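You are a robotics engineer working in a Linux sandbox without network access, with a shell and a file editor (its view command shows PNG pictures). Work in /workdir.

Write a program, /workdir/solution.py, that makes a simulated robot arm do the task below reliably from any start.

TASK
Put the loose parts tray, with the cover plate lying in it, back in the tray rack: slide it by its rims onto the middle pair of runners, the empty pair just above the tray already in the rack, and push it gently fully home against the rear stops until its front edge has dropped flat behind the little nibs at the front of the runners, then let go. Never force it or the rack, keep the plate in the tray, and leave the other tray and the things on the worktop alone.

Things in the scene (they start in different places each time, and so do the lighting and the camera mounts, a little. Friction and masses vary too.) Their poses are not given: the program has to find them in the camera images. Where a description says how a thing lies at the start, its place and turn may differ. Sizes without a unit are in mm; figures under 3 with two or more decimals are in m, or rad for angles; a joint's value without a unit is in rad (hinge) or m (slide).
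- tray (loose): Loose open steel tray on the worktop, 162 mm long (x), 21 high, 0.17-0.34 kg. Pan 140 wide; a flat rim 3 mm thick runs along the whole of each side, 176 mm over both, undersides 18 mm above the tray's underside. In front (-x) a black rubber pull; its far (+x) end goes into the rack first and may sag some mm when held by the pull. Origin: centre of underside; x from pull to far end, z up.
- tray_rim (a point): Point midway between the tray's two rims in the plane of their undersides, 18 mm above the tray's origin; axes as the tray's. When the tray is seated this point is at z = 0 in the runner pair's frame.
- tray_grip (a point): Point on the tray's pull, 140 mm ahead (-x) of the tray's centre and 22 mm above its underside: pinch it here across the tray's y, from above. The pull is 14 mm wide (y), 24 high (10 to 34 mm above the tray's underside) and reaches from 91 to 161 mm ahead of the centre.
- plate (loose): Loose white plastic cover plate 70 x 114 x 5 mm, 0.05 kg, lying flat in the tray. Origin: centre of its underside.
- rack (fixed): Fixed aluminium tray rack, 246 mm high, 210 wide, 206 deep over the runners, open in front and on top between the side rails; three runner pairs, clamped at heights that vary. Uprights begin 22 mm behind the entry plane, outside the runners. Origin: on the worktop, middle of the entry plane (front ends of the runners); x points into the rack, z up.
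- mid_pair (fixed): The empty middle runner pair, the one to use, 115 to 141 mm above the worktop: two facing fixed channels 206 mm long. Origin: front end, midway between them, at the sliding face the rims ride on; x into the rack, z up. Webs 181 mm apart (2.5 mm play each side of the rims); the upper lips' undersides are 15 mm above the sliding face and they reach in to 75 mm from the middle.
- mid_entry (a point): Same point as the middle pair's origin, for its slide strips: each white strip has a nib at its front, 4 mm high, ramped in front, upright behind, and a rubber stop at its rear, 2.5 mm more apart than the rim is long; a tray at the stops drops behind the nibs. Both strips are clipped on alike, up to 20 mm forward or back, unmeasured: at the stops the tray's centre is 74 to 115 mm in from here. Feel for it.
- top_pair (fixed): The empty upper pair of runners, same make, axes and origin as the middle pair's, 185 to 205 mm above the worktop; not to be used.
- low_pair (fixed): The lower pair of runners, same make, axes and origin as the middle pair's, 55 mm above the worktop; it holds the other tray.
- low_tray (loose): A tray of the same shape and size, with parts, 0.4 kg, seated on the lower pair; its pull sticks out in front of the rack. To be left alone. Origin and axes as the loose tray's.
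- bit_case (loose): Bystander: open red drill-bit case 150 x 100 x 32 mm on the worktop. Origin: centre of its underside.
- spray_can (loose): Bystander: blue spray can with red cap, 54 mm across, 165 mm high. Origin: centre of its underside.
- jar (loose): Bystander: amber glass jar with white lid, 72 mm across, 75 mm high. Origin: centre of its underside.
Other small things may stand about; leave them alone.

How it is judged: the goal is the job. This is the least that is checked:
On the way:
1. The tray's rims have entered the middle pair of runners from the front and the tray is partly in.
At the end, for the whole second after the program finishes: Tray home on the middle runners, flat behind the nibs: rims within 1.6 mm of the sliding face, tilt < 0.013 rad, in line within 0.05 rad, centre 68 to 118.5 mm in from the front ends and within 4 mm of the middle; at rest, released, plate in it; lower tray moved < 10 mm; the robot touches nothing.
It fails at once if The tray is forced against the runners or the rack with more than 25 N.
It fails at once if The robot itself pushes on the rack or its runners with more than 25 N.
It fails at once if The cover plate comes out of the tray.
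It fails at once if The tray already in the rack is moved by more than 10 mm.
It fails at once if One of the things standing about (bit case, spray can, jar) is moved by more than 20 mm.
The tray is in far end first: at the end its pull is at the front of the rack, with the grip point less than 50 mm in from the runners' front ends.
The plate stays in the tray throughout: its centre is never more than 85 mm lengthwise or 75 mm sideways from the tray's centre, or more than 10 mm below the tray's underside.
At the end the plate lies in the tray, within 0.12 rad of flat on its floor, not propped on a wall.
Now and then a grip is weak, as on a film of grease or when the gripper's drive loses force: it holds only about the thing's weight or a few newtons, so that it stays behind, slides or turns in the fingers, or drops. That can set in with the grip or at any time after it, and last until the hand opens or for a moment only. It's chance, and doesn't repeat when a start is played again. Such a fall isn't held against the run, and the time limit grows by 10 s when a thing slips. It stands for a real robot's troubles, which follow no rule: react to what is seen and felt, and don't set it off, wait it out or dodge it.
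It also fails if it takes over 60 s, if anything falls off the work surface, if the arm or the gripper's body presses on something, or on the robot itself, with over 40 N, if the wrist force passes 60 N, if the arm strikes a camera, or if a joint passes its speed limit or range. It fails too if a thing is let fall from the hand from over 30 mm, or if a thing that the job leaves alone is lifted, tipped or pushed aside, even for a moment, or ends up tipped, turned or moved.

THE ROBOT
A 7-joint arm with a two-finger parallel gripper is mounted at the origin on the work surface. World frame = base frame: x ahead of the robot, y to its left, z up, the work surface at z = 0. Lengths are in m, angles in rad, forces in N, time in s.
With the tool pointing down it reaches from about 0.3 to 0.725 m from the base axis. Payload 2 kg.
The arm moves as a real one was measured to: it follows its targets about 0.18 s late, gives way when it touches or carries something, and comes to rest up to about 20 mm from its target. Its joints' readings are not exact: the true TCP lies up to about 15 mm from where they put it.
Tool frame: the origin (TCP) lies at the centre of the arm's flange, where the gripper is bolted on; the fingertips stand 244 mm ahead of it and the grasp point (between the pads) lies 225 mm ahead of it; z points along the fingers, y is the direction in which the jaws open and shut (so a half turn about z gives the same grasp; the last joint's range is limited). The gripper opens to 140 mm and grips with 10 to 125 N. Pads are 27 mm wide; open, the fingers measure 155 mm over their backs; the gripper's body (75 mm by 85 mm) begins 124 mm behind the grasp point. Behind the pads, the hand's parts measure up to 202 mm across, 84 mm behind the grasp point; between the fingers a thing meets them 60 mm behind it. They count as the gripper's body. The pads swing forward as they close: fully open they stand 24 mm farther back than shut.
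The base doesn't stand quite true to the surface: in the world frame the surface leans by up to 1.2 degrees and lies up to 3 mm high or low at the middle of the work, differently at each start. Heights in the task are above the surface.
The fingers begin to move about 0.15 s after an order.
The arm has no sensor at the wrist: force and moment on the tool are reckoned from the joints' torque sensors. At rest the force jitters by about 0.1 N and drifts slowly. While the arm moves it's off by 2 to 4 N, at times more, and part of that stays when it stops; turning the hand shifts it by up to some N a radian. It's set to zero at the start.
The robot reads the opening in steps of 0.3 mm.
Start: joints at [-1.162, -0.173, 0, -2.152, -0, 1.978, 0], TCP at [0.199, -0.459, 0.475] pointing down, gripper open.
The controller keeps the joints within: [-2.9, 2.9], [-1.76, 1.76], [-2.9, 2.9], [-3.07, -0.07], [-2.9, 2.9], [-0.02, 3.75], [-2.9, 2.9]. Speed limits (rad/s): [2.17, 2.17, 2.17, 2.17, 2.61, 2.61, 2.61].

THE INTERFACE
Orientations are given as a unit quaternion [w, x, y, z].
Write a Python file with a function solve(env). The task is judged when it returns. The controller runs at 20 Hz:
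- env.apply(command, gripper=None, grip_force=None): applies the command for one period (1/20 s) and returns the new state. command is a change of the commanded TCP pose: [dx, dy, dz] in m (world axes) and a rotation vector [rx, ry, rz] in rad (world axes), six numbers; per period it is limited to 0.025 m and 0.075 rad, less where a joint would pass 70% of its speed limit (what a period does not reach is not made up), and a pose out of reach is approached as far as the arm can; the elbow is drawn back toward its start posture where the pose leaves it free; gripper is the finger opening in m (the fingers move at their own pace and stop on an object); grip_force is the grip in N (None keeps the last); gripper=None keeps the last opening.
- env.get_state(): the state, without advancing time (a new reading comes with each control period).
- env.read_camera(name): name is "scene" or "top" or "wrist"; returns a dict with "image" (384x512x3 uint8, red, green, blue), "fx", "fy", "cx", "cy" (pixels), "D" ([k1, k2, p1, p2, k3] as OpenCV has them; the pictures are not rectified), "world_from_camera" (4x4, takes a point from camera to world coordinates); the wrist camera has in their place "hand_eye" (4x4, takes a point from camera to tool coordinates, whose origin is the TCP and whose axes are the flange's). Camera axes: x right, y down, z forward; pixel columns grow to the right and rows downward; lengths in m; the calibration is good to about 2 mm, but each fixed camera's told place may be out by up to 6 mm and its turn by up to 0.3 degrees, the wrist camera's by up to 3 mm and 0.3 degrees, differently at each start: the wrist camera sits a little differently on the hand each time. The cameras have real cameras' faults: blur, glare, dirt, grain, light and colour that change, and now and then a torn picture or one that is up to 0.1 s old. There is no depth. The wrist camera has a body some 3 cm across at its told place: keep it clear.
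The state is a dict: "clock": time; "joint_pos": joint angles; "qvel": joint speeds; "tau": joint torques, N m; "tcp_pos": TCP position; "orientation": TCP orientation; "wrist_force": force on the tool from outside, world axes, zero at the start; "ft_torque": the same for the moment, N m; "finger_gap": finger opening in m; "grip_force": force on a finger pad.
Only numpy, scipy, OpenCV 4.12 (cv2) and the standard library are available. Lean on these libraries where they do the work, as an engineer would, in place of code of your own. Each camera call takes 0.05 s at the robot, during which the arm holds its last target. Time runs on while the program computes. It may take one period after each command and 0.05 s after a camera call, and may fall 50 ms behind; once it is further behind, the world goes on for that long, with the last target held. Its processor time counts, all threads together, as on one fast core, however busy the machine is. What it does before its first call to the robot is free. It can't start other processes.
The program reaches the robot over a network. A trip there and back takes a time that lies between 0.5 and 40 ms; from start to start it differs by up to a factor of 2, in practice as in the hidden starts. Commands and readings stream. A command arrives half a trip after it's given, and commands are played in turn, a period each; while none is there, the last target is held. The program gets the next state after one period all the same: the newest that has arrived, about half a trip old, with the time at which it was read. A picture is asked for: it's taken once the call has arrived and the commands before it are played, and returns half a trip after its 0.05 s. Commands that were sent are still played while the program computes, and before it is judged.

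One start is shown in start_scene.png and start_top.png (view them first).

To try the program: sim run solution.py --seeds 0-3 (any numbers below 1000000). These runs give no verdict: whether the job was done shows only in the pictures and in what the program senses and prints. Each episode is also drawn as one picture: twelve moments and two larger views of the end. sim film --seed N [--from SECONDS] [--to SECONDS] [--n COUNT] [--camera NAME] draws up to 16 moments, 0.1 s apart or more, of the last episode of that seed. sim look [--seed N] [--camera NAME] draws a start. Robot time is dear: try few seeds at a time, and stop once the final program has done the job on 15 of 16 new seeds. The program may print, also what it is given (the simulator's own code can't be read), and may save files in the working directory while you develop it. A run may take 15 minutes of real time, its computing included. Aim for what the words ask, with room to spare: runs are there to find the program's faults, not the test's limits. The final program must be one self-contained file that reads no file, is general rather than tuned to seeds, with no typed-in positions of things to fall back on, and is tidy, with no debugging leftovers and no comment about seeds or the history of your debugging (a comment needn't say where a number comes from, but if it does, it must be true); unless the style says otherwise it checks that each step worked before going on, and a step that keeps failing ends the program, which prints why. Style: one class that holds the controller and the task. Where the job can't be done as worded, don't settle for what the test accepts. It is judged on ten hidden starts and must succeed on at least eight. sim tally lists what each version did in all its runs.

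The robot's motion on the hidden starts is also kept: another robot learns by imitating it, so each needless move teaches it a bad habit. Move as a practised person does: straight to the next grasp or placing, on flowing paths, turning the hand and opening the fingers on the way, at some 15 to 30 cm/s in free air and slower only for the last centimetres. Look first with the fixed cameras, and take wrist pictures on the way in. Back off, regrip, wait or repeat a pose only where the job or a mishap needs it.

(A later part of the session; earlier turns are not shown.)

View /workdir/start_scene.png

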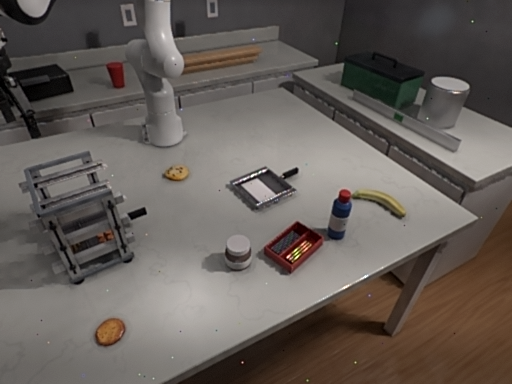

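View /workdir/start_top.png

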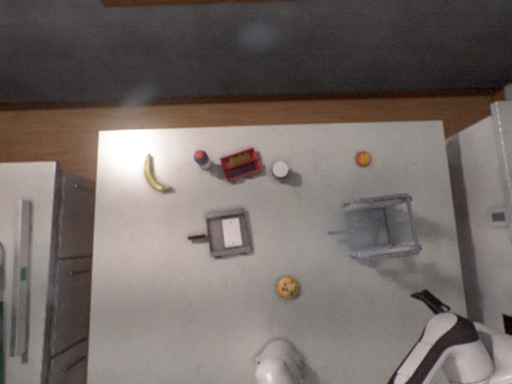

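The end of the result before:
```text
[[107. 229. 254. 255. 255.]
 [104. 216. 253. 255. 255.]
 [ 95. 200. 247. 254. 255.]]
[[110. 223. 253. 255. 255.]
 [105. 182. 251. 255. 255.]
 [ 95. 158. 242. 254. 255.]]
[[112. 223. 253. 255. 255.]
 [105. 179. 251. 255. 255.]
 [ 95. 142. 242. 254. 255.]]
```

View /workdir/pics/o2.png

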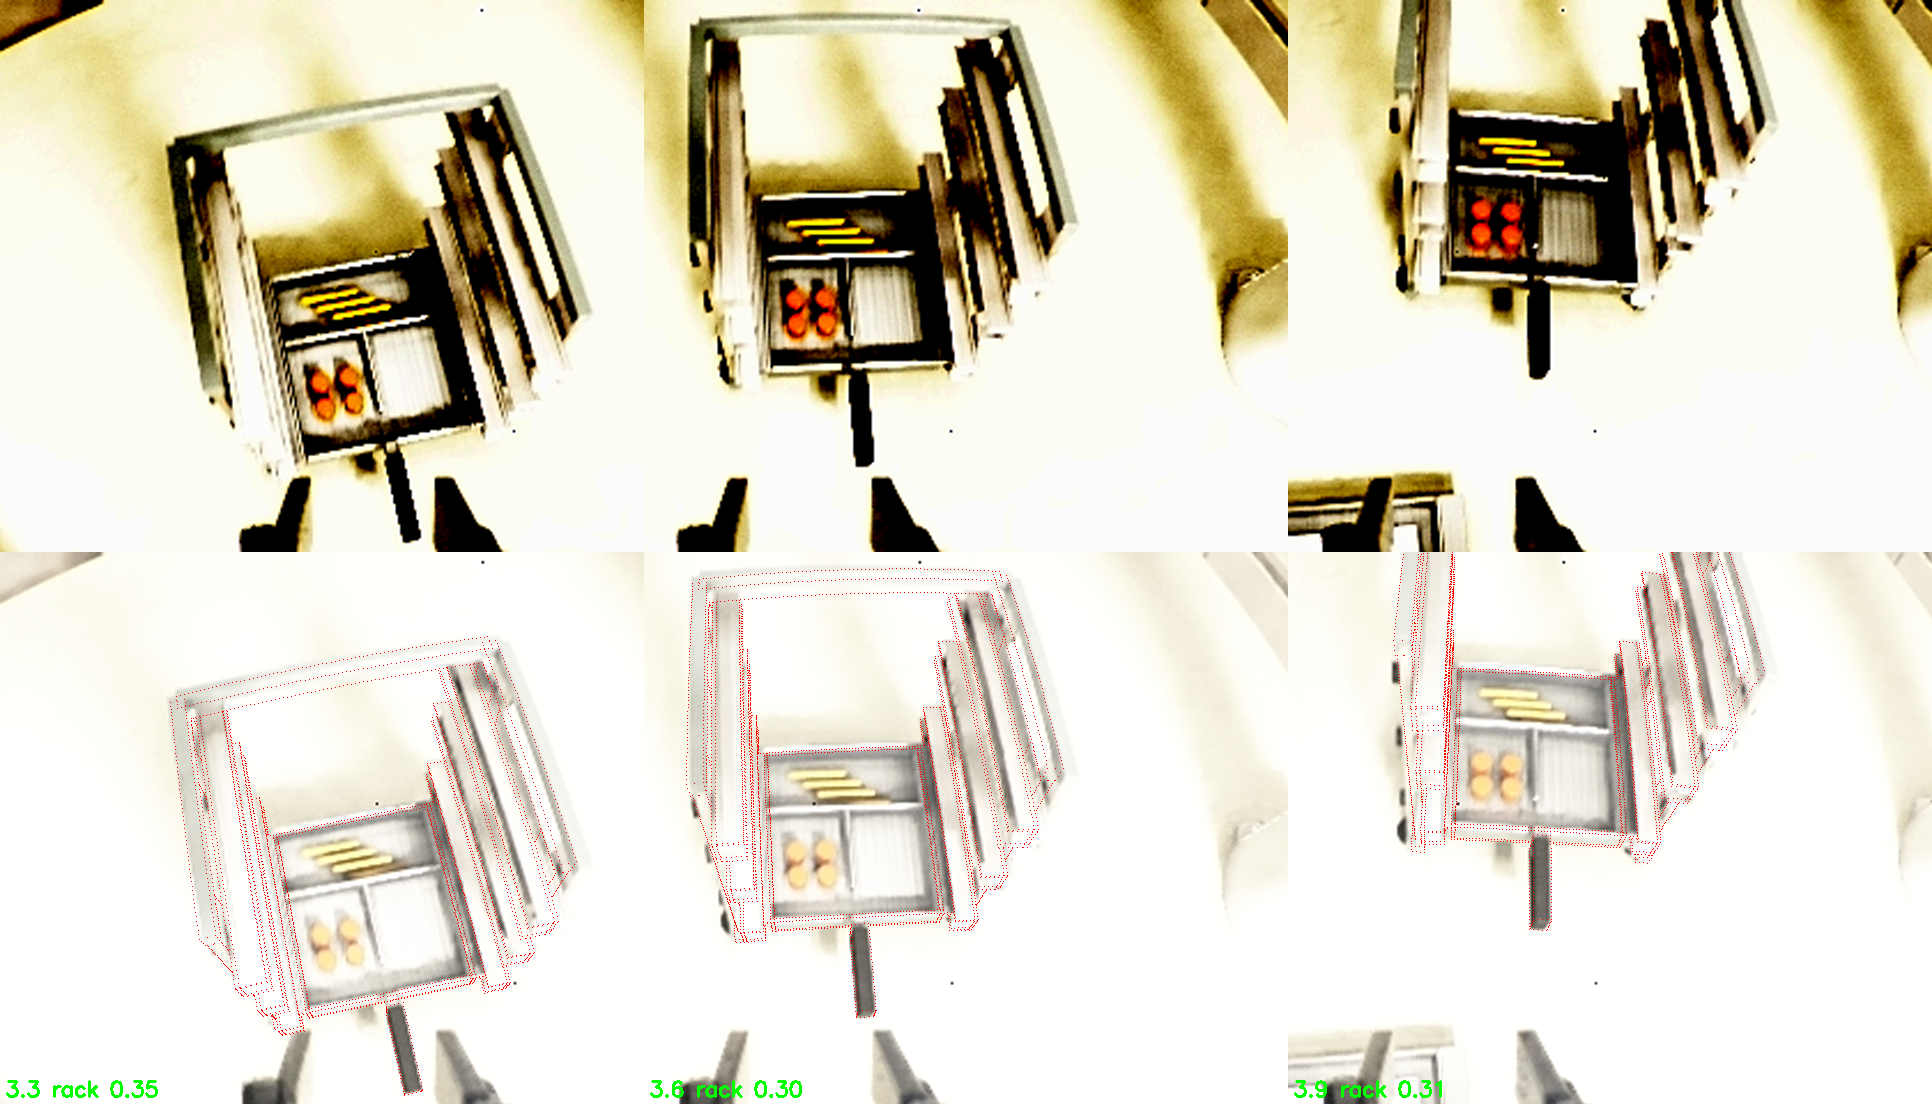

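```bash
cd /workdir && cat > dev/var.py <<'E'
import sys; sys.path[:0]=['dev','.']
from show import *
SRC=open('solution.py').read()
def variant(*subs):
    s=SRC
    for a,b in subs: assert s.count(a)==1,a; s=s.replace(a,b)
    S={'__name__':'v'}; exec(s,S); return SimpleNamespace(**S)
def tone(k,g): return ("grey=cv2.GaussianBlur(grey.astype(np.float32), (0, 0), 0.6))","grey=cv2.GaussianBlur((grey+%s*np.maximum(grey.astype(np.float32)-%d,0)).astype(np.float32), (0, 0), 0.6))"%(g,k))
def mk(V,c):
    return V.make_view(c['pic'],c['cam'],.045)
E
cat > dev/racktruth.py <<'E'
from var import *
from multiprocessing import Pool
V=variant(tone(225,2))
def one(n):
    D=load(n); F={f['pic']:f for f in D['fits'] if f['name']=='rack' and f['phase']=='reach_for_pull' and f['t']<7}; out=[]
    m=V.build_model(V.rack_boxes(),.022,.25); m.slides=[f for f in D['fits'] if f['name']=='rack'][-1]['slides']; m.trusted[:]=1
    d=variances(.008,.008,.008,.015,.015,.02); rng=np.random.default_rng(0)
    for f in F.values():
        c=dict(n=n,t=f['t'],pic=D['pics'][f['pic']],cam=f['cam'],slides=m.slides); v=mk(V,c)
        R=[V.fit(v,m,x@moved(np.eye(4),.7*np.sqrt(np.diag(d))*rng.standard_normal(6)),d) for x in (f['pose'],f['guess'])*6]
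        b=max(R,key=lambda r:r.match); b=V.fit(v,m,b.pose,d,wide=False); c.update(pose=b.pose,match=b.match,im=ov(D,dict(f,pose=b.pose,match=b.match,slides=m.slides),1,(56,0,400,230))); out.append(c)
        print(n,'%.1f %.2f (run %.2f)'%(f['t'],b.match,f['match']),twist_between(np.eye(4),inv(b.pose)@f['pose'])*1e3)
    return out
C=sum(Pool(4).map(one,[5,6,7,8,9,10,11,12,15,16,17,18]),[]); pickle.dump(C,open('data/rackcases.pkl','wb'))
E
python3 dev/racktruth.py | sort -n -s -k1,1
```

```text
5 3.6 0.40 (run 0.34) [ 0.   0.3 -0.1  1.6 -3.  -0.5]
5 3.9 0.44 (run 0.38) [ 0.5 -0.  -0.5 -0.2 -2.6 -0. ]
5 4.2 0.43 (run 0.37) [ 0.1 -0.2 -0.  -1.   0.6  1.2]
5 4.5 0.45 (run 0.38) [  0.4   0.1  -1.3  -0.4 -10.2  -1.5]
6 3.6 0.41 (run 0.32) [-7.  -1.2  3.5  2.7 26.3 11.6]
6 3.9 0.45 (run 0.37) [-1.7 -0.9  1.7 -1.4 13.5  5.7]
7 3.5 0.49 (run 0.37) [-0.5  0.   0.3  1.6  1.6  0.1]
7 3.7 0.52 (run 0.46) [-0.1 -0.1  0.2  0.2  2.2  1.7]
7 4.0 0.46 (run 0.40) [ 0.  -0.2  0.3 -0.1  2.8  3.2]
7 4.3 0.44 (run 0.37) [-1.5 -0.7  1.4 -2.2 -0.6 -2.7]
8 3.5 0.39 (run 0.31) [-7.2 -0.8  2.5  2.3 21.3  8.2]
8 3.8 0.43 (run 0.34) [-1.  -0.9  1.1 -1.2  7.8  5. ]
8 4.1 0.37 (run 0.31) [-0.8 -1.2  1.2 -1.1  1.7  4.8]
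9 3.5 0.48 (run 0.38) [-6.1 -0.5  2.1 -0.4 20.3  5.3]
9 3.8 0.50 (run 0.41) [-1.3 -0.2  0.9 -0.6  9.6  0.8]
9 4.1 0.50 (run 0.42) [-1.3 -0.2  0.8 -0.8  7.9  0.8]
9 4.5 0.40 (run 0.32) [ -1.3  -0.1  -2.6   6.1 -29.8   7.6]
10 3.6 0.44 (run 0.34) [-5.4 -0.2  2.4  1.2 24.4  3.5]
10 3.9 0.52 (run 0.43) [-1.3 -0.1  0.9  0.7 10.7  1.4]
10 4.2 0.51 (run 0.43) [-0.5 -0.1  0.5 -0.3  5.6  1.5]
10 4.6 0.46 (run 0.39) [-0.2 -0.   0.2 -0.1 -0.2  1.4]
10 4.9 0.45 (run 0.37) [ 0.5  0.  -0.5  1.7 -5.3  2.7]
11 3.2 0.44 (run 0.35) [-5.3 -0.1  1.6  2.3  6.2  1.3]
11 3.6 0.49 (run 0.40) [-0.5 -0.2  0.6 -0.8  3.3  0.2]
11 3.9 0.48 (run 0.41) [ 0.2 -0.1 -0.1 -0.7 -1.7  0.3]
11 4.2 0.44 (run 0.37) [-0.7 -0.6  1.6 -3.4 10.8  1.7]
11 4.6 0.42 (run 0.35) [ 0.6 -0.2 -0.2 -4.4 -6.7 -3.4]
12 3.3 0.48 (run 0.39) [ 0.5 -0.1 -0.2 -0.  -3.5  0.3]
12 3.6 0.49 (run 0.42) [ 0.4 -0.1 -0.5 -0.1 -3.1  0.9]
12 4.0 0.52 (run 0.44) [ 0.7 -0.1 -0.6 -0.2 -3.2  0.6]
12 4.3 0.49 (run 0.43) [ 0.4 -0.2 -0.3 -0.9 -1.9  0.4]
12 4.6 0.46 (run 0.39) [ 0.2 -0.1 -0.9 -0.2 -7.9  0.5]
12 5.0 0.46 (run 0.39) [ 1.6  0.2 -1.5  3.6 -9.9  0.3]
15 3.3 0.47 (run 0.38) [-5.6  0.2  1.9  5.7 16.1  5.9]
15 3.6 0.51 (run 0.50) [-0.7 -0.3  0.6 -0.7  5.   0.7]
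15 4.0 0.53 (run 0.52) [-0.4 -0.2  0.2 -0.7  2.8  0.6]
15 4.3 0.47 (run 0.47) [-0.8 -0.2  0.3 -0.8  4.5  2.2]
15 4.6 0.46 (run 0.42) [ -0.8  -1.2   0.6 -11.7 -17.6  -7.1]
15 5.0 0.45 (run 0.44) [-0.6 -0.5  0.6 -6.7 -3.8 -2. ]
16 3.7 0.45 (run 0.39) [-6.2 -0.1  2.3  2.4 18.4  2.1]
16 4.1 0.45 (run 0.44) [-1.3 -0.4  1.5  0.5 12.3  3.4]
16 4.4 0.45 (run 0.43) [-2.2 -0.7  2.3 -3.  17.2  1.6]
17 3.7 0.44 (run 0.39) [-6.  -0.2  2.2  1.7 16.9  1.9]
17 4.0 0.46 (run 0.45) [-0.9 -0.4  1.4 -0.2 10.9  3.3]
17 4.3 0.46 (run 0.44) [-2.  -0.7  1.9 -3.3 16.4  3.7]
18 3.3 0.42 (run 0.35) [  0.8  -3.3 -10.9 -33.1  24.8 -10.6]
18 3.6 0.45 (run 0.30) [  3.7  -3.8 -11.1 -31.4  17.8  -9.6]
18 3.9 0.46 (run 0.32) [  6.7  -5.3 -14.1 -29.9  -4.6  -5.3]
18 4.3 0.43 (run 0.35) [ 13.6  -6.6 -16.  -38.6 -35.2   0.2]
```

```bash
cd /workdir && cat > dev/br.py <<'E'
from var import *
import time
from multiprocessing import Pool
C=pickle.load(open('data/rackcases.pkl','rb')); seen={}
C=[c for c in C if seen.setdefault(c['n'],[]).append(1) or len(seen[c['n']])<=2]
T=tone(225,2); P=np.array([[0,.09,.13],[0,-.09,.13]]); d=variances(.009,.009,.009,.016,.016,.025)
W="[2, 1, 0.6]"
VS={'base':[], 'tone':[T],'tone210x1.5':[tone(210,1.5)],'tone230x4':[tone(230,4)],'t sat6':[T,("height + 10","height + 6")],'t sat16':[T,("height + 10","height + 16")],
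 't cont.45':[T,(W,"[2, 1, 0.41]")],'t cont.3':[T,(W,"[2, 1, 0.3]")],'t out1.5':[T,(W,"[2, 1.5, 0.6]")],'t tries2':[T,("80 * reach","160 * reach")],'t stage':[T,("3 + reach // 4","4 + reach // 3")],'t wrong1':[T,("np.float32(0.3)","np.float32(1)")]}
exec(open('/tmp/vs.py').read()) if len(sys.argv)>1 else 0
def run(k):
    V=variant(*VS[k]); m=V.build_model(V.rack_boxes(),.022,.25); s=k.ljust(14)
    for tr in (0,1):
        rng=np.random.default_rng(1); E=[]; t=time.process_time()
        for c in C:
            m.slides=c['slides']; m.trusted[1:3]=tr; v=mk(V,c)
            for i in range(8):
                f=V.fit(v,m,c['pose']@moved(np.eye(4),.8*np.sqrt(np.diag(d))*rng.standard_normal(6)),d); E.append(np.linalg.norm(place(f.pose,P)-place(c['pose'],P),axis=1).max())
        E=np.array(E); s+=' | <3 %.2f <6 %.2f cpu %.0f %s'%((E<.003).mean(),(E<.006).mean(),(time.process_time()-t)/len(E)*1e3,''.join(map(str,(E.reshape(-1,8)<.006).sum(1))))
    return s
for s in Pool(4).map(run,list(VS)): print(s)
E
python3 dev/br.py
```

```text
base           | <3 0.78 <6 0.88 cpu 65 887888588888888888858502 | <3 0.91 <6 0.98 cpu 89 888888888888888888888885
tone           | <3 0.80 <6 0.91 cpu 64 887788488888888888868563 | <3 0.92 <6 0.97 cpu 91 888888888888888888888883
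tone210x1.5    | <3 0.80 <6 0.92 cpu 65 887788588888888888878752 | <3 0.90 <6 0.98 cpu 92 888888888888888888888785
tone230x4      | <3 0.82 <6 0.91 cpu 64 886888588888888888857574 | <3 0.95 <6 0.99 cpu 92 888888888888888888888886
t sat6         | <3 0.84 <6 0.92 cpu 73 887888488888888888878563 | <3 0.95 <6 0.99 cpu 92 888888888888888888888886
t sat16        | <3 0.80 <6 0.93 cpu 71 887888588888888888878762 | <3 0.91 <6 0.97 cpu 90 888888888888888888888784
t cont.45      | <3 0.76 <6 0.88 cpu 72 886788478888888888858552 | <3 0.90 <6 0.97 cpu 87 888888888888888888888883
t cont.3       | <3 0.52 <6 0.70 cpu 63 881788048888688837645210 | <3 0.72 <6 0.92 cpu 70 886888488888888888888573
t out1.5       | <3 0.70 <6 0.88 cpu 66 884888588888888878868362 | <3 0.87 <6 0.98 cpu 88 888888888888888888888884
t tries2       | <3 0.81 <6 0.92 cpu 72 887888688888888888888462 | <3 0.92 <6 0.98 cpu 97 888888888888888888888884
t stage        | <3 0.80 <6 0.92 cpu 77 888888588888888888868464 | <3 0.93 <6 0.97 cpu 105 888888888888888888888882
t wrong1       | <3 0.89 <6 0.95 cpu 70 887688488888888888888867 | <3 0.96 <6 1.00 cpu 92 888888888888888888888888
```

```bash
cd /workdir && cat > /tmp/vs.py <<'E'
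T=tone(230,3); BK=("(against_worktop | (contour & model.black[keep]))","(contour & model.black[keep])"); S8=("height + 10","height + 7")
VS={'bk':[T,BK],'bk s7':[T,BK,S8],'w1 s7':[T,("np.float32(0.3)","np.float32(1)"),S8],'w.7 s7':[T,("np.float32(0.3)","np.float32(.7)"),S8],'bk s7 c1':[T,BK,S8,(W,"[2, 1, 1]")],'bk s7 c.8':[T,BK,S8,(W,"[2, 1, .8]")],'bk s7 notone':[BK,S8],'bk s7 bl1':[T,BK,S8,(W,"[1.3, 1, .8]")]}
E
sed -i "s/m.slides=c\['slides'\]; m.trusted\[1:3\]=tr;/m.slides=c['slides']+(1-tr)*.0012*rng.standard_normal(3); m.trusted[1:3]=1;/" dev/br.py; python3 dev/br.py 1
cat > dev/bt.py <<'E'
from var import *
from multiprocessing import Pool
C=pickle.load(open('data/traycases.pkl','rb')); W="[2, 1, 0.6]"; exec(open('/tmp/vs.py').read()); VS['base']=[]
d=variances(.007,.007,.005,.012,.012,.025); P=np.array([[-.14,0,.02],[.08,.08,.02],[.08,-.08,.02]])
def run(k):
    V=variant(*VS[k]); m=V.build_model(V.tray_boxes(),.018,.6,[V.PAN]); rng=np.random.default_rng(1); E=[];M=[]
    for n,t,v,T in C:
        v2=V.make_view(v.picture,v.pose,.045)
        for i in range(10):
            f=V.fit(v2,m,T@moved(np.eye(4),np.sqrt(np.diag(d))*rng.standard_normal(6)),d); E.append(np.linalg.norm(place(f.pose,P)-place(T,P),axis=1).max()); M.append(f.match)
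    E=np.array(E); return '%-14s <4 %.2f <7 %.2f %s'%(k,(E<.004).mean(),(E<.007).mean(),np.percentile(np.array(M)[E<.004],[5,50,90]).round(2).tolist())
for s in Pool(4).map(run,list(VS)): print(s)
E
python3 dev/bt.py
```

```text
bk             | <3 0.95 <6 0.99 cpu 89 888888888888888888888887 | <3 0.95 <6 0.99 cpu 88 888888888888888888888887
bk s7          | <3 0.93 <6 0.99 cpu 92 888888888888888888888887 | <3 0.95 <6 0.99 cpu 90 888888888888888888888887
w1 s7          | <3 0.95 <6 0.99 cpu 91 888888888888888888888787 | <3 0.95 <6 0.99 cpu 87 888888888888888888888887
w.7 s7         | <3 0.93 <6 0.99 cpu 89 888888888888888888888887 | <3 0.95 <6 0.99 cpu 87 888888888888888888878887
bk s7 c1       | <3 0.95 <6 0.99 cpu 86 888888888888888888888877 | <3 0.97 <6 0.99 cpu 91 888888888888888888888887
bk s7 c.8      | <3 0.95 <6 0.99 cpu 86 888888888888888888888887 | <3 0.97 <6 0.99 cpu 89 888888888888888888888887
bk s7 notone   | <3 0.92 <6 0.99 cpu 85 888888888888888888888887 | <3 0.95 <6 0.99 cpu 90 888888888888888888888887
bk s7 bl1      | <3 0.95 <6 0.99 cpu 87 888788888888888888888888 | <3 0.95 <6 0.99 cpu 91 888888888888888888888887
bk             <4 0.83 <7 0.95 [0.48, 0.54, 0.62]
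bk s7          <4 0.82 <7 0.96 [0.52, 0.59, 0.66]
w1 s7          <4 0.82 <7 0.95 [0.52, 0.59, 0.66]
w.7 s7         <4 0.83 <7 0.96 [0.51, 0.58, 0.65]
bk s7 c1       <4 0.83 <7 0.96 [0.52, 0.59, 0.66]
bk s7 c.8      <4 0.83 <7 0.96 [0.52, 0.59, 0.66]
bk s7 notone   <4 0.85 <7 0.94 [0.51, 0.58, 0.65]
bk s7 bl1      <4 0.82 <7 0.95 [0.5, 0.58, 0.65]
base           <4 0.92 <7 0.95 [0.45, 0.51, 0.58]
```

```bash
cd /workdir && cat > /tmp/e.py <<'E'
import sys; sys.path.insert(0,'dev'); import ed; from ed import *
between("def build_model(","    body, shifts, pieces",'''def build_model(boxes, step, crease_weight, dark=False, hollows=()):
    """Cut the edges of a union of boxes, and the corners of hollows in it, into pieces about `step` long.

    Edges between two faces in view count by `crease_weight`. A `dark` thing is darker than the worktop.
    """
    table = np.array([*boxes, *hollows], float)
    bounds, parts = table[:, :6].reshape(-1, 3, 2) / 1000, table[:, 6].astype(int)
    model = SimpleNamespace(bounds=bounds[:len(boxes)], box_part=parts[:len(boxes)],
                            slides=SLIDE_RANGES.mean(1), crease_weight=crease_weight, dark=dark)
''')
rep("0.018, 0.6, [PAN])","0.018, 0.6, dark=True, hollows=[PAN])")
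rep("""    brighter = np.sign((rate * outward).sum(1)) * (against_worktop | (contour & model.black[keep]))
    weight = np.select([contour & model.black[keep], against_worktop, contour], [2, 1, 0.6], model.crease_weight)
""","""    black = contour & model.black[keep]
    brighter = np.sign((rate * outward).sum(1)) * (black | against_worktop & model.dark)
    weight = np.select([black, against_worktop, contour], [2, 1, 0.8], model.crease_weight)
""")
rep("weight, moves = pieces.weight * model.trusted[pieces.part], pieces.moves","weight, moves = pieces.weight, pieces.moves")
rep("            model.trusted[:] = 1\n","")
rep("""    return SimpleNamespace(picture=picture, pose=camera_pose, free_rows=free_rows, floor=1.5 + 0.12 * grain,
                           grey=cv2.GaussianBlur(grey.astype(np.float32), (0, 0), 0.6))""","""    grey = grey.astype(np.float32)
    grey += 3 * np.maximum(grey - 230, 0)  # edges are faint in glare
    return SimpleNamespace(picture=picture, pose=camera_pose, free_rows=free_rows, floor=1.5 + 0.12 * grain,
                           grey=cv2.GaussianBlur(grey, (0, 0), 0.6))""")
save()
E
cp solution.py /tmp/before.py; python3 /tmp/e.py; sed -i 's/0.018,.6,\[PAN\])/0.018,.6,True,[PAN])/' dev/show.py; sed -i 's/; R.trusted\[:\]=1//' dev/home.py
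python3 dev/replay.py 5 6 7 8 9 10 11 12 13 14 15 16 17 18 | cut -c1-150; python3 dev/home.py 6 7 8 9 11 13 14 15 16 17; python3 dev/t5.py 2>&1 | head -60
```

```text
log 5 survey  [128.  195.4  92.7]
  3.6 rack True m=[0.34] cpu 105 vs old [ 4.5 -1.3 -6.3  1.9 -8.7  7.7] old m 0.34
  3.9 rack True m=[0.37, 0.37] cpu 172 vs old [ 1.6  0.1  0.1  1.2 -4.   1. ] old m 0.38
  4.2 rack True m=[0.35, 0.38] cpu 132 vs old [ 11.2   3.6 -12.6  27.  -13.7  -6.7] old m 0.37
  4.5 rack True m=[0.38, 0.42] cpu 100 vs old [ 3.8  0.9 -2.   8.1 -5.8 -1.4] old m 0.38
  4.7 tray True m=[0.47] cpu 43 prior err [ 3.2  2.1 -1.3  5.   3.1 22.2] grip err [-0.2  0.1 -0.8]
  5.0 tray True m=[0.5, 0.51] cpu 72 prior err [-0.4  0.6  0.7  5.7 -6.5 -0.4] grip err [-0.3  0.1  0.7]
  slides [127.5 195.8  92.7] final old [128. 195.  94.] [117.  201.8  94.5]
log 6 survey  [143.  194.2  93.5]
  3.6 rack True m=[0.36] cpu 93 vs old [  1.5   0.9  -1.6  -3.  -11.3  -8.7] old m 0.32
  3.9 rack True m=[0.41] cpu 86 vs old [ 1.7  0.5  0.4  1.1  0.6 -2.6] old m 0.37
  4.1 tray True m=[0.63] cpu 27 prior err [ -6.   -4.6   0.9  10.5   2.5 -24.8] grip err [-1.6 -0.4  0.3]
  4.4 tray True m=[0.57] cpu 32 prior err [  3.1   0.9   1.9  26.8 -13.4   1.1] grip err [ 0.8 -0.4 -0.4]
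  4.7 tray True m=[0.56] cpu 28 prior err [ 1.2  0.8  1.1 22.7 -4.9 -3.2] grip err [-0.1 -0.  -0.5]
  4.9 tray True m=[0.52, 0.54] cpu 93 vs old [ 0.  -0.   0.1 -0.8 -4.4  0.2] old m 0.48
  slides [139.5 204.6  92.9] final old [128. 195.  94.] [139.  205.   94.5]
log 7 survey  [136.5 203.   95.1]
  3.5 rack True m=[0.48] cpu 110 vs old [ 0.3 -0.  -1.2 -1.4 -3.7  0.4] old m 0.37
  3.7 rack True m=[0.52] cpu 74 vs old [ 0.4  0.1 -0.6 -0.3 -2.  -0.9] old m 0.46
  4.0 rack True m=[0.47] cpu 57 vs old [ 0.6  0.2 -0.7  0.3 -0.5 -1.2] old m 0.40
  4.3 rack True m=[0.45] cpu 49 vs old [ 0.7  0.3 -0.7  1.  -0.9 -0.8] old m 0.37
  4.8 tray True m=[0.45] cpu 37 prior err [-6.3 -2.9  4.8  8.1 -1.   2.9] grip err [0.5 0.2 2.6]
  5.1 tray True m=[0.5, 0.5] cpu 74 prior err [ 2.5  0.9  2.6  1.5  2.6 -0.9] grip err [0.3 0.3 0.9]
  5.3 tray True m=[0.52, 0.52] cpu 70 prior err [ 0.1  0.3  0.3  1.   7.1 -0.8] grip err [0.  0.1 0.7]
  slides [136.  202.6  94.8] final old [128. 195.  94.] [135.5 202.2  94.8]
log 8 survey  [143.  194.2  93.5]
  3.5 rack True m=[0.34] cpu 110 vs old [ 1.3  0.5 -0.9 -3.6 -8.3 -6.9] old m 0.31
  3.8 rack True m=[0.38, 0.39] cpu 185 vs old [  2.7   0.9  -0.9   0.3 -16.3  -8.2] old m 0.34
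  4.1 rack True m=[0.39] cpu 51 vs old [ 1.1  0.   0.4 -1.6 -5.1 -3.9] old m 0.31
  4.1 tray True m=[0.59] cpu 39 prior err [ -2.7  -4.3   0.6   3.8  -1.3 -25.2] grip err [-0.2  0.1 -0.3]
  4.4 tray True m=[0.57] cpu 36 prior err [  5.    1.5   1.9  18.  -15.6  -1.3] grip err [-0.2 -0.7 -3.8]
  4.8 tray True m=[0.56] cpu 26 prior err [ 0.4  0.  -3.6  8.9 -7.7 -4.1] grip err [-0.3  0.3 -4. ]
  5.1 tray True m=[0.55] cpu 25 vs old [ 5.  -0.   0.2  2.  -6.2  0. ] old m 0.49
  slides [138.5 204.2  93.5] final old [128. 195.  94.] [139.  205.   94.8]
log 9 survey  [125.5 207.   94. ]
  3.5 rack True m=[0.42] cpu 105 vs old [  8.3   1.   -6.6   3.4 -28.5  -6.3] old m 0.38
  3.8 rack True m=[0.44] cpu 76 vs old [  3.    0.3  -3.2   1.6 -17.1  -0. ] old m 0.41
  4.1 rack True m=[0.48] cpu 51 vs old [ 2.9  0.  -2.6 -0.1 -8.2 -0.2] old m 0.42
  4.5 rack True m=[0.42] cpu 42 vs old [  7.2   0.2  -1.3   0.7 -18.    2.2] old m 0.32
  5.2 tray True m=[0.48] cpu 37 prior err [ -4.1  -6.   -7.5  -6.    1.9 -38.9] grip err [-6.  -1.2 -6. ]
  5.5 tray True m=[0.48, 0.53] cpu 76 prior err [ -0.8   0.4   4.3   1.3 -19.5   1.8] grip err [ 0.8 -0.4  0.7]
  5.8 tray True m=[0.52, 0.52] cpu 83 prior err [ 0.4  0.4  2.1 -3.2  0.6  1.2] grip err [0.1 0.1 1.4]
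  slides [123.5 204.2  94. ] final old [128. 195.  94.] [121.5 201.   94.5]
log 10 survey  [128.  205.   94.5]
  3.6 rack True m=[0.45] cpu 112 vs old [  5.4   0.2  -2.3  -1.1 -23.4  -3.5] old m 0.34
  3.9 rack True m=[0.53] cpu 77 vs old [  1.7   0.1  -1.1  -0.2 -11.3  -0.9] old m 0.43
  4.2 rack True m=[0.53] cpu 54 vs old [ 1.1  0.1 -0.7  0.1 -7.  -0.3] old m 0.43
  4.6 rack True m=[0.5] cpu 46 vs old [ 0.6 -0.  -0.6  0.2 -5.1  0.4] old m 0.39
  4.9 rack True m=[0.49] cpu 40 vs old [ 0.8  0.  -0.5  0.3 -3.7  0.2] old m 0.37
  5.3 tray True m=[0.45] cpu 33 prior err [ -5.5  -7.3   4.7 -14.5   1.4 -12.9] grip err [-7.3  0.4  7.4]
  5.7 tray True m=[0.49, 0.5] cpu 80 prior err [ -6.9  -0.4   6.9  -5.3   7.3 -10.1] grip err [-1.2 -0.2 12.2]
  6.0 tray True m=[0.43, 0.51] cpu 74 prior err [-0.2 -1.  11.2  0.2  7.9 -9.7] grip err [-0.9  0.5  3.4]
  slides [128.  205.   94.3] final old [128. 195.  94.] [128.  205.   94.5]
log 11 survey  [128.5 194.6  93.5]
  3.2 rack True m=[0.42] cpu 114 vs old [ 0.5  0.  -0.4 -2.  -3.1 -0.9] old m 0.35
  3.6 rack True m=[0.46] cpu 76 vs old [ 0.5  0.1  0.2  0.4 -1.2  0.5] old m 0.40
  3.9 rack True m=[0.43] cpu 58 vs old [ 0.2  0.   0.5 -0.1 -1.1  0.4] old m 0.41
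  4.2 rack True m=[0.47] cpu 47 vs old [-0.   0.1  0.5  0.6 -0.2  0.1] old m 0.37
  4.6 rack True m=[0.45] cpu 40 vs old [ 0.1  0.  -0.   0.4 -1.2 -0. ] old m 0.35
  5.4 tray True m=[0.54] cpu 38 prior err [-12.9  -6.    1.7  12.2  16.4  -1.9] grip err [-9.3 -0.1  1.5]
  5.8 tray True m=[0.54, 0.54] cpu 81 prior err [-2.9  1.  -0.2  2.7  6.8 -4.1] grip err [-1.6  0.6 -0.1]
  6.1 tray True m=[0.52, 0.52] cpu 71 prior err [-0.4  0.9 -1.1 -3.6  2.5 -2. ] grip err [-0.1  0.4 -0.3]
  slides [135.5 201.4  93.5] final old [128. 195.  94.] [137.  202.2  94. ]
log 12 survey  [131.5 202.6  94. ]
  3.3 rack True m=[0.49] cpu 117 vs old [-0.2  0.  -0.  -0.7 -0.7 -0.5] old m 0.39
  3.6 rack True m=[0.5] cpu 74 vs old [-0.1  0.   0.4 -0.1  1.8 -0.5] old m 0.42
  4.0 rack True m=[0.53] cpu 67 vs old [-0.3  0.   0.4  0.1  1.8 -0.3] old m 0.44
  4.3 rack True m=[0.52] cpu 53 vs old [-0.1  0.1  0.4  0.3  1.8 -0.7] old m 0.43
  4.6 rack True m=[0.51] cpu 42 vs old [ 0.1  0.1  0.5  0.4  3.1 -0.8] old m 0.39
  5.0 rack True m=[0.51] cpu 37 vs old [-0.4  0.1  0.5  0.4  2.8 -0.6] old m 0.39
  5.4 tray True m=[0.5] cpu 40 prior err [-4.   0.   4.   0.2 -1.3 -1.3] grip err [ 1.2 -0.5  2.2]
  5.7 tray True m=[0.5, 0.5] cpu 86 prior err [ 0.8 -0.8  1.7 -3.6  7.   1.2] grip err [-0.1 -0.2  0.7]
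  6.0 tray True m=[0.48, 0.48] cpu 81 prior err [ 0.9 -0.3 -0.8  4.5 10.7  0.3] grip err [ 0.6 -0.3  0.9]
  6.8 tray True m=[0.52, 0.52] cpu 76 vs old [-6.4 16.2 11.  -3.1 77.8 -4.2] old m 0.32
  slides [131.5 202.6  94.3] final old [128. 195.  94.] [132.  203.   94.3]
log 13 survey  [131.5 202.6  94. ]
  3.3 rack True m=[0.47] cpu 115 vs old [ 0.1 -0.1 -0.6 -0.8 -4.8  0.8] old m 0.46
  3.6 rack True m=[0.49] cpu 69 vs old [ 0.  -0.   0.1 -0.3 -0.1 -0.2] old m 0.48
  4.0 rack True m=[0.52] cpu 59 vs old [ 0.2  0.   0.3  0.2 -0.  -0.2] old m 0.51
  4.3 rack True m=[0.51] cpu 47 vs old [ 0.4  0.1  0.4  0.4  0.3 -0.8] old m 0.48
  4.7 rack True m=[0.5] cpu 48 vs old [ 0.8  0.1  0.4  0.3  2.8 -0.7] old m 0.45
  5.0 rack True m=[0.51] cpu 37 vs old [-0.1  0.1  0.5  0.5  1.8 -0.2] old m 0.45
  5.4 tray True m=[0.5] cpu 37 vs old [-0.  -0.   0.1  0.4  0.6 -0.1] old m 0.50
  5.7 tray True m=[0.47, 0.48] cpu 78 vs old [-0.  -0.   0.1  1.7  0.2 -0.5] old m 0.47
  5.7 tray True m=[0.47, 0.47] cpu 61 vs old [-0.   0.   0.   0.7  0.1 -0.1] old m 0.48
  6.0 tray True m=[0.51, 0.51] cpu 57 vs old [ 0.  -0.  -0.   0.5 -1.5 -0.4] old m 0.50
  6.0 tray True m=[0.51, 0.51] cpu 88 vs old [ 0.   0.  -0.   0.4 -0.6  0. ] old m 0.52
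  slides [131.5 202.6  94.3] final old [128. 195.  94.] [132.  203.   94.5]
log 14 survey  [128.  205.   94.5]
  3.6 rack True m=[0.42] cpu 113 vs old [ 0.6 -0.1 -0.4 -0.2 -3.9  1.1] old m 0.42
  3.9 rack True m=[0.49] cpu 87 vs old [-2.1  0.1  0.7  0.5  4.5  0.6] old m 0.48
  4.2 rack True m=[0.52] cpu 49 vs old [-1.8 -0.   0.3 -0.1  3.7  0.4] old m 0.52
  4.6 rack True m=[0.48] cpu 46 vs old [-2.   0.   0.1  0.1  5.  -0.1] old m 0.46
  4.9 rack True m=[0.49] cpu 40 vs old [-1.6  0.   0.   0.2  5.7 -0.3] old m 0.44
  5.2 rack True m=[0.45] cpu 26 vs old [-1.7  0.  -0.1  0.1  6.  -0.3] old m 0.39
  5.2 rack True m=[0.45] cpu 37 vs old [-0.8 -0.  -0.7  0.   3.4  0.1] old m 0.39
  5.6 tray True m=[0.5] cpu 39 vs old [-0.1 -0.   0.2  0.5  2.5 -0. ] old m 0.50
  5.9 tray True m=[0.51, 0.51] cpu 83 vs old [ 0.  -0.  -0.   0.6 -0.7 -0.1] old m 0.51
  5.9 tray True m=[0.51, 0.52] cpu 71 vs old [ 0.   0.  -0.   0.2 -0.4  0. ] old m 0.51
  slides [128.5 204.6  96.4] final old [128. 195.  94.] [128.  204.6  94.3]
log 15 survey  [120.5 201.8  93.7]
  3.3 rack True m=[0.46] cpu 130 vs old [ 1.3 -0.2 -1.2 -5.3 -2.9 -3.9] old m 0.38
  3.6 rack True m=[0.51] cpu 64 vs old [-2.  -0.1  0.4 -0.3  5.5  0.2] old m 0.50
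  4.0 rack True m=[0.53] cpu 61 vs old [-1.8  0.1  0.1  0.8  6.4  1.1] old m 0.52
  4.3 rack True m=[0.49] cpu 50 vs old [-2.1 -0.1 -0.  -0.   9.4  1.9] old m 0.47
  4.6 rack True m=[0.47] cpu 38 vs old [-1.1  0.2  0.1  0.1  6.3 -0.2] old m 0.42
  5.0 rack True m=[0.43] cpu 37 vs old [-2.5 -0.2  0.2  1.3  7.3  1.9] old m 0.37
  5.0 rack True m=[0.44] cpu 33 vs old [-5.5 -1.2  2.7 -6.5  6.8 -9.9] old m 0.44
  5.4 tray True m=[0.53] cpu 34 vs old [ 0.1  0.   0.1  1.   4.  -0.3] old m 0.53
  5.7 tray True m=[0.47, 0.54] cpu 90 vs old [  4.2   1.6  -6.   13.7 -13.8   9. ] old m 0.46
  5.7 tray True m=[0.56] cpu 26 vs old [ 0.   0.  -0.1  0.3 -0.5  0.3] old m 0.56
  6.0 tray True m=[0.6] cpu 23 vs old [-0.   0.   0.   0.1 -0.2  0.1] old m 0.60
  slides [120.5 201.4  96.7] final old [128. 195.  94.] [119.5 201.   94.3]
log 16 survey  [127.  204.6  96.7]
  3.7 rack True m=[0.45] cpu 123 vs old [  6.1  -0.   -2.3  -2.3 -18.3  -1.6] old m 0.39
  4.1 rack True m=[0.47] cpu 91 vs old [ 0.6  0.2 -1.4 -1.  -8.  -1.3] old m 0.44
  4.4 rack True m=[0.49] cpu 51 vs old [  1.3   0.3  -1.6   1.3 -13.7  -2.1] old m 0.43
  4.7 tray True m=[0.46] cpu 35 vs old [  0.2  -0.1  -0.6  -1.6 -10.    0.4] old m 0.46
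  5.0 tray True m=[0.46, 0.48] cpu 84 vs old [  0.2   0.1   0.4  -8.4 -12.    2.8] old m 0.45
  5.0 tray True m=[0.47, 0.48] cpu 66 vs old [-3.   1.7  8.  -0.6 -9.1 10.9] old m 0.46
  5.3 tray True m=[0.49, 0.5] cpu 86 vs old [ 0.   0.1 -0.1 -4.5 -3.4  2.1] old m 0.49
  5.3 tray True m=[0.49, 0.5] cpu 82 vs old [-0.  -0.  -0.  -1.7 -3.9  0.3] old m 0.50
  5.7 tray True m=[0.47, 0.5] cpu 78 vs old [ 0.   0.1 -0.2 -3.9 -3.2  1.7] old m 0.49
  5.7 tray True m=[0.5, 0.5] cpu 64 vs old [ 0.   0.  -0.  -1.7 -2.5  0.4] old m 0.50
  slides [127.5 204.2  96.7] final old [128. 195.  94.] [127.  203.8  96.7]
log 17 survey  [127.  204.6  96.7]
  3.7 rack True m=[0.45] cpu 124 vs old [  6.   -0.   -2.4  -2.1 -19.5  -1.5] old m 0.39
  4.0 rack True m=[0.48] cpu 93 vs old [ 0.4  0.2 -1.4 -0.7 -7.7 -1.5] old m 0.45
  4.3 rack True m=[0.49] cpu 51 vs old [  0.7   0.4  -1.3   1.9 -10.2  -2.6] old m 0.44
  4.7 tray True m=[0.47] cpu 36 vs old [  2.5   1.1 -10.8   2.7  -8.2   9.7] old m 0.47
  5.0 tray True m=[0.44, 0.47] cpu 78 vs old [  0.2  -0.   -0.2  -5.2 -15.6   1. ] old m 0.45
  5.0 tray True m=[0.47, 0.47] cpu 73 vs old [  0.1   0.    0.3 -12.4 -17.3   3. ] old m 0.47
  5.3 tray True m=[0.41, 0.43] cpu 83 vs old [ -0.6   0.   -0.7 -21.3 -18.3   5.5] old m 0.38
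  5.3 tray True m=[0.42, 0.44] cpu 75 vs old [ -0.2  -0.   -0.2  -6.  -12.1   0.6] old m 0.40
  5.6 tray True m=[0.41, 0.49] cpu 77 vs old [-1.7  1.8 -6.2 11.1  5.9 10.2] old m 0.41
  5.6 tray True m=[0.5, 0.5] cpu 73 vs old [-0.   0.  -0.1  3.5 -1.2 -0.7] old m 0.50
  slides [127.5 204.2  96.9] final old [127.  204.2  96.7] [127.  204.2  96.7]
log 18 survey  [126.  197.4  93.5]
  3.3 rack True m=[0.44] cpu 121 vs old [ -2.    3.5  11.7  38.  -23.6  12.5] old m 0.35
  3.6 rack True m=[0.47] cpu 69 vs old [ -4.5   3.7  11.8  34.7 -26.4  11.2] old m 0.30
  3.6 rack True m=[0.47] cpu 74 vs old [ -4.6   3.6  11.2  34.  -29.8  11.6] old m 0.30
  3.9 rack True m=[0.5] cpu 59 vs old [ -7.    4.4  12.7  32.6 -18.7  13.8] old m 0.31
  3.9 rack True m=[0.51] cpu 61 vs old [ -8.2   4.7  13.8  31.8 -11.9  11.7] old m 0.32
  4.3 rack True m=[0.47] cpu 60 vs old [ -9.7   5.3  12.3  41.  -17.6  12.7] old m 0.33
  4.3 rack True m=[0.47] cpu 57 vs old [-11.7   6.2  15.   45.9 -12.4  13.2] old m 0.35
  4.6 tray True m=[0.48] cpu 31 vs old [-13.4  -3.3  29.6  31.  -19.5 -23.1] old m 0.34
  4.9 tray True m=[0.5, 0.5] cpu 82 vs old [-13.2  -2.2  17.1  28.7 -17.3 -22.3] old m 0.27
  4.9 tray True m=[0.5, 0.5] cpu 73 vs old [ -0.6  -2.4  13.7  25.5 -15.8 -23.7] old m 0.35
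  5.3 tray True m=[0.48, 0.55] cpu 93 vs old [ -8.   -1.4   4.9  11.4 -11.5 -13.6] old m 0.37
  5.3 tray True m=[0.56] cpu 31 vs old [-0.  -0.1  0.3 15.5 -4.7 -3. ] old m 0.47
  slides [136.5 199.   94.3] final old [136.  200.2  92.9] [136.  200.2  92.9]
6 left [-0.3 -0.4 -0.7] | tray 0.48 [-1.  -1.2 -1.4] | rack 0.52 [112.7   1.    0.4   1.7  10.8] | wide 0.52 [ 0.3 -0.1 -3.5]
7 left [-1.4 -1.7 -2.3] | tray 0.34 [-2.7 -2.9 -1.7] | rack 0.49 [94.1 -0.7 -0.8 -0.6  1.6] | wide 0.39 [-1.4 -2.  -5.6]
8 left [-1.1 -1.3 -1.3] | tray 0.49 [-1.4 -1.5 -1.1] | rack 0.53 [111.    0.3   0.2   0.8   5. ] | wide 0.53 [ 0.4 -0.4 -7.1]
9 left [-1.2 -1.6 -2.9] | tray 0.44 [-1.3 -1.7 -3.3] | rack 0.52 [85.8 -0.5 -0.9 -0.6  2.2] | wide 0.47 [-0.7 -1.5 -6.7]
11 left [-4.4 -2.2 18.2] | tray 0.46 [-3.4 -1.8 13.8] | rack 0.47 [81.   0.2 -1.6  0.5 17.1] | wide 0.58 [-2.  -2.8 -7.1]
13 left [-0.4 -1.1 -6.2] | tray 0.50 [-2.  -2.5 -4.1] | rack 0.52 [90.6 -0.5 -0.5 -0.9 -3.2] | wide 0.54 [-1.2 -1.7 -4. ]
14 left [-0.8 -1.3 -4.1] | tray 0.46 [-2.  -2.5 -3.5] | rack 0.48 [87.2 -0.1 -0.3 -0.8 -4.8] | wide 0.49 [-1.2 -1.6 -3.7]
15 left [-0.5  0.   4.4] | tray 0.40 [-1.8 -0.9  7.7] | rack 0.52 [108.8  -0.9  -0.    1.1   8.8] | wide 0.48 [-0.4 -0.9 -3.8]
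16 left [ 1.6  3.1 12.2] | tray 0.41 [ 1.4  2.9 12.2] | rack 0.49 [74.9 -1.9  2.7  5.2 21.3] | wide 0.43 [-1.7 -0.1 12.7]
17 left [0.8 1.3 3.9] | tray 0.44 [0.8 1.3 4. ] | rack 0.45 [76.1 -2.   1.9  3.3 11.8] | wide 0.49 [-1.9 -1.1  6. ]
4 t 1.14 0.01 [-0.27   0.031  0.   ] lean 8 (-0.033, 0, 0.1) (0, 0) hand-rack,tray-rack,can carry,can slide [0.068 0.003 0.015 0.015] True True
7 [-0.102  0.077  0.   ] the spray can stands in the only way into the runners, by 15 mm
100 t 0.68 0.03 [-0.423 -0.038  0.   ] lean 6 (-0.045, 0, -0.0) (0, 0.04) hand-rack,tray-rack,can carry,can slide [0.077 0.022 0.022 0.098] True False
106 t 0.72 0.01 [-0.495  0.166  0.   ] lean 16 (-0.045, 0, 0.0) (0, 0) hand-rack,tray-rack,can carry,can slide [0.079 0.022 0.07  0.209] True True
109 t 0.77 0.01 [-0.208  0.12   0.   ] lean 8 (-0.045, 0, 0.1) (0, 0) hand-rack,tray-rack,can carry,can slide [0.076 0.014 0.02  0.021] True True
118 [-0.125  0.039  0.   ] the spray can stands in the only way into the runners, by 12 mm
120 [-0.093  0.063  0.   ] the spray can stands in the only way into the runners, by 10 mm
121 t 0.68 0.01 [-0.366  0.065  0.   ] lean 36 (-0.045, 0, 0.0) (0.02, 0) hand-rack,tray-rack,can carry,can slide [0.095 0.022 0.042 0.053] True True
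122 t 0.76 0.07 [-0.235  0.092  0.   ] lean 36 (-0.033, 0.12, 0.05) (0.02, 0.08) hand-rack,tray-rack,can carry,can slide [0.094 0.006 0.016 0.02 ] True True
125 [-0.144  0.067  0.   ] the spray can stands in the only way into the runners, by 9 mm
134 [-0.137  0.092  0.   ] the spray can stands in the only way into the runners, by 4 mm
135 [-0.07   0.082  0.   ] the spray can stands in the only way into the runners, by 14 mm
136 [-0.078  0.096  0.   ] the spray can stands in the only way into the runners, by 6 mm
138 [-0.1    0.091  0.   ] the spray can stands in the only way into the runners, by 8 mm
144 t 0.70 0.06 [-0.226  0.039  0.   ] lean 36 (-0.033, 0.28, 0.0) (0.02, 0.08) hand-rack,tray-rack,can carry,can slide [0.076 0.01  0.013 0.015] True True
157 t 0.66 0.01 [0.052 0.168 0.   ] lean 16 (-0.045, 0, 0.0) (0, 0) hand-rack,tray-rack,can carry,can slide [0.067 0.022 0.099 0.053] True True
158 t 0.60 0.01 [-0.151  0.204  0.   ] lean 16 (-0.045, 0, 0.0) (0, 0) hand-rack,tray-rack,can carry,can slide [0.079 0.022 0.089 0.089] True True
160 t 0.59 0.01 [-0.246  0.121  0.   ] lean 30 (-0.045, 0, 0.0) (0, 0) hand-rack,tray-rack,can carry,can slide [0.071 0.022 0.018 0.024] True False
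164 t 0.69 0.01 [-0.32   0.058  0.   ] lean 28 (-0.033, 0, 0.0) (0.02, 0) hand-rack,tray-rack,can carry,can slide [0.071 0.01  0.018 0.022] True True
168 [-0.059  0.107  0.   ] the spray can stands in the only way into the runners, by 1 mm
174 t 0.64 0.01 [-0.113  0.138  0.   ] lean 36 (-0.045, 0, 0.0) (0, 0) hand-rack,tray-rack,can carry,can slide [0.093 0.022 0.023 0.023] True True
177 [-0.105  0.082  0.   ] the spray can stands in the only way into the runners, by 15 mm
178 t 0.70 0.01 [-0.431  0.226  0.   ] lean 14 (-0.045, 0, 0.0) (0, 0) hand-rack,tray-rack,can carry,can slide [0.08  0.022 0.074 0.209] True True
179 t 0.84 0.06 [-0.237 -0.005  0.   ] lean 12 (-0.033, 0.28, -0.0) (0, 0.08) hand-rack,tray-rack,can carry,can slide [0.068 0.01  0.011 0.011] True True
```

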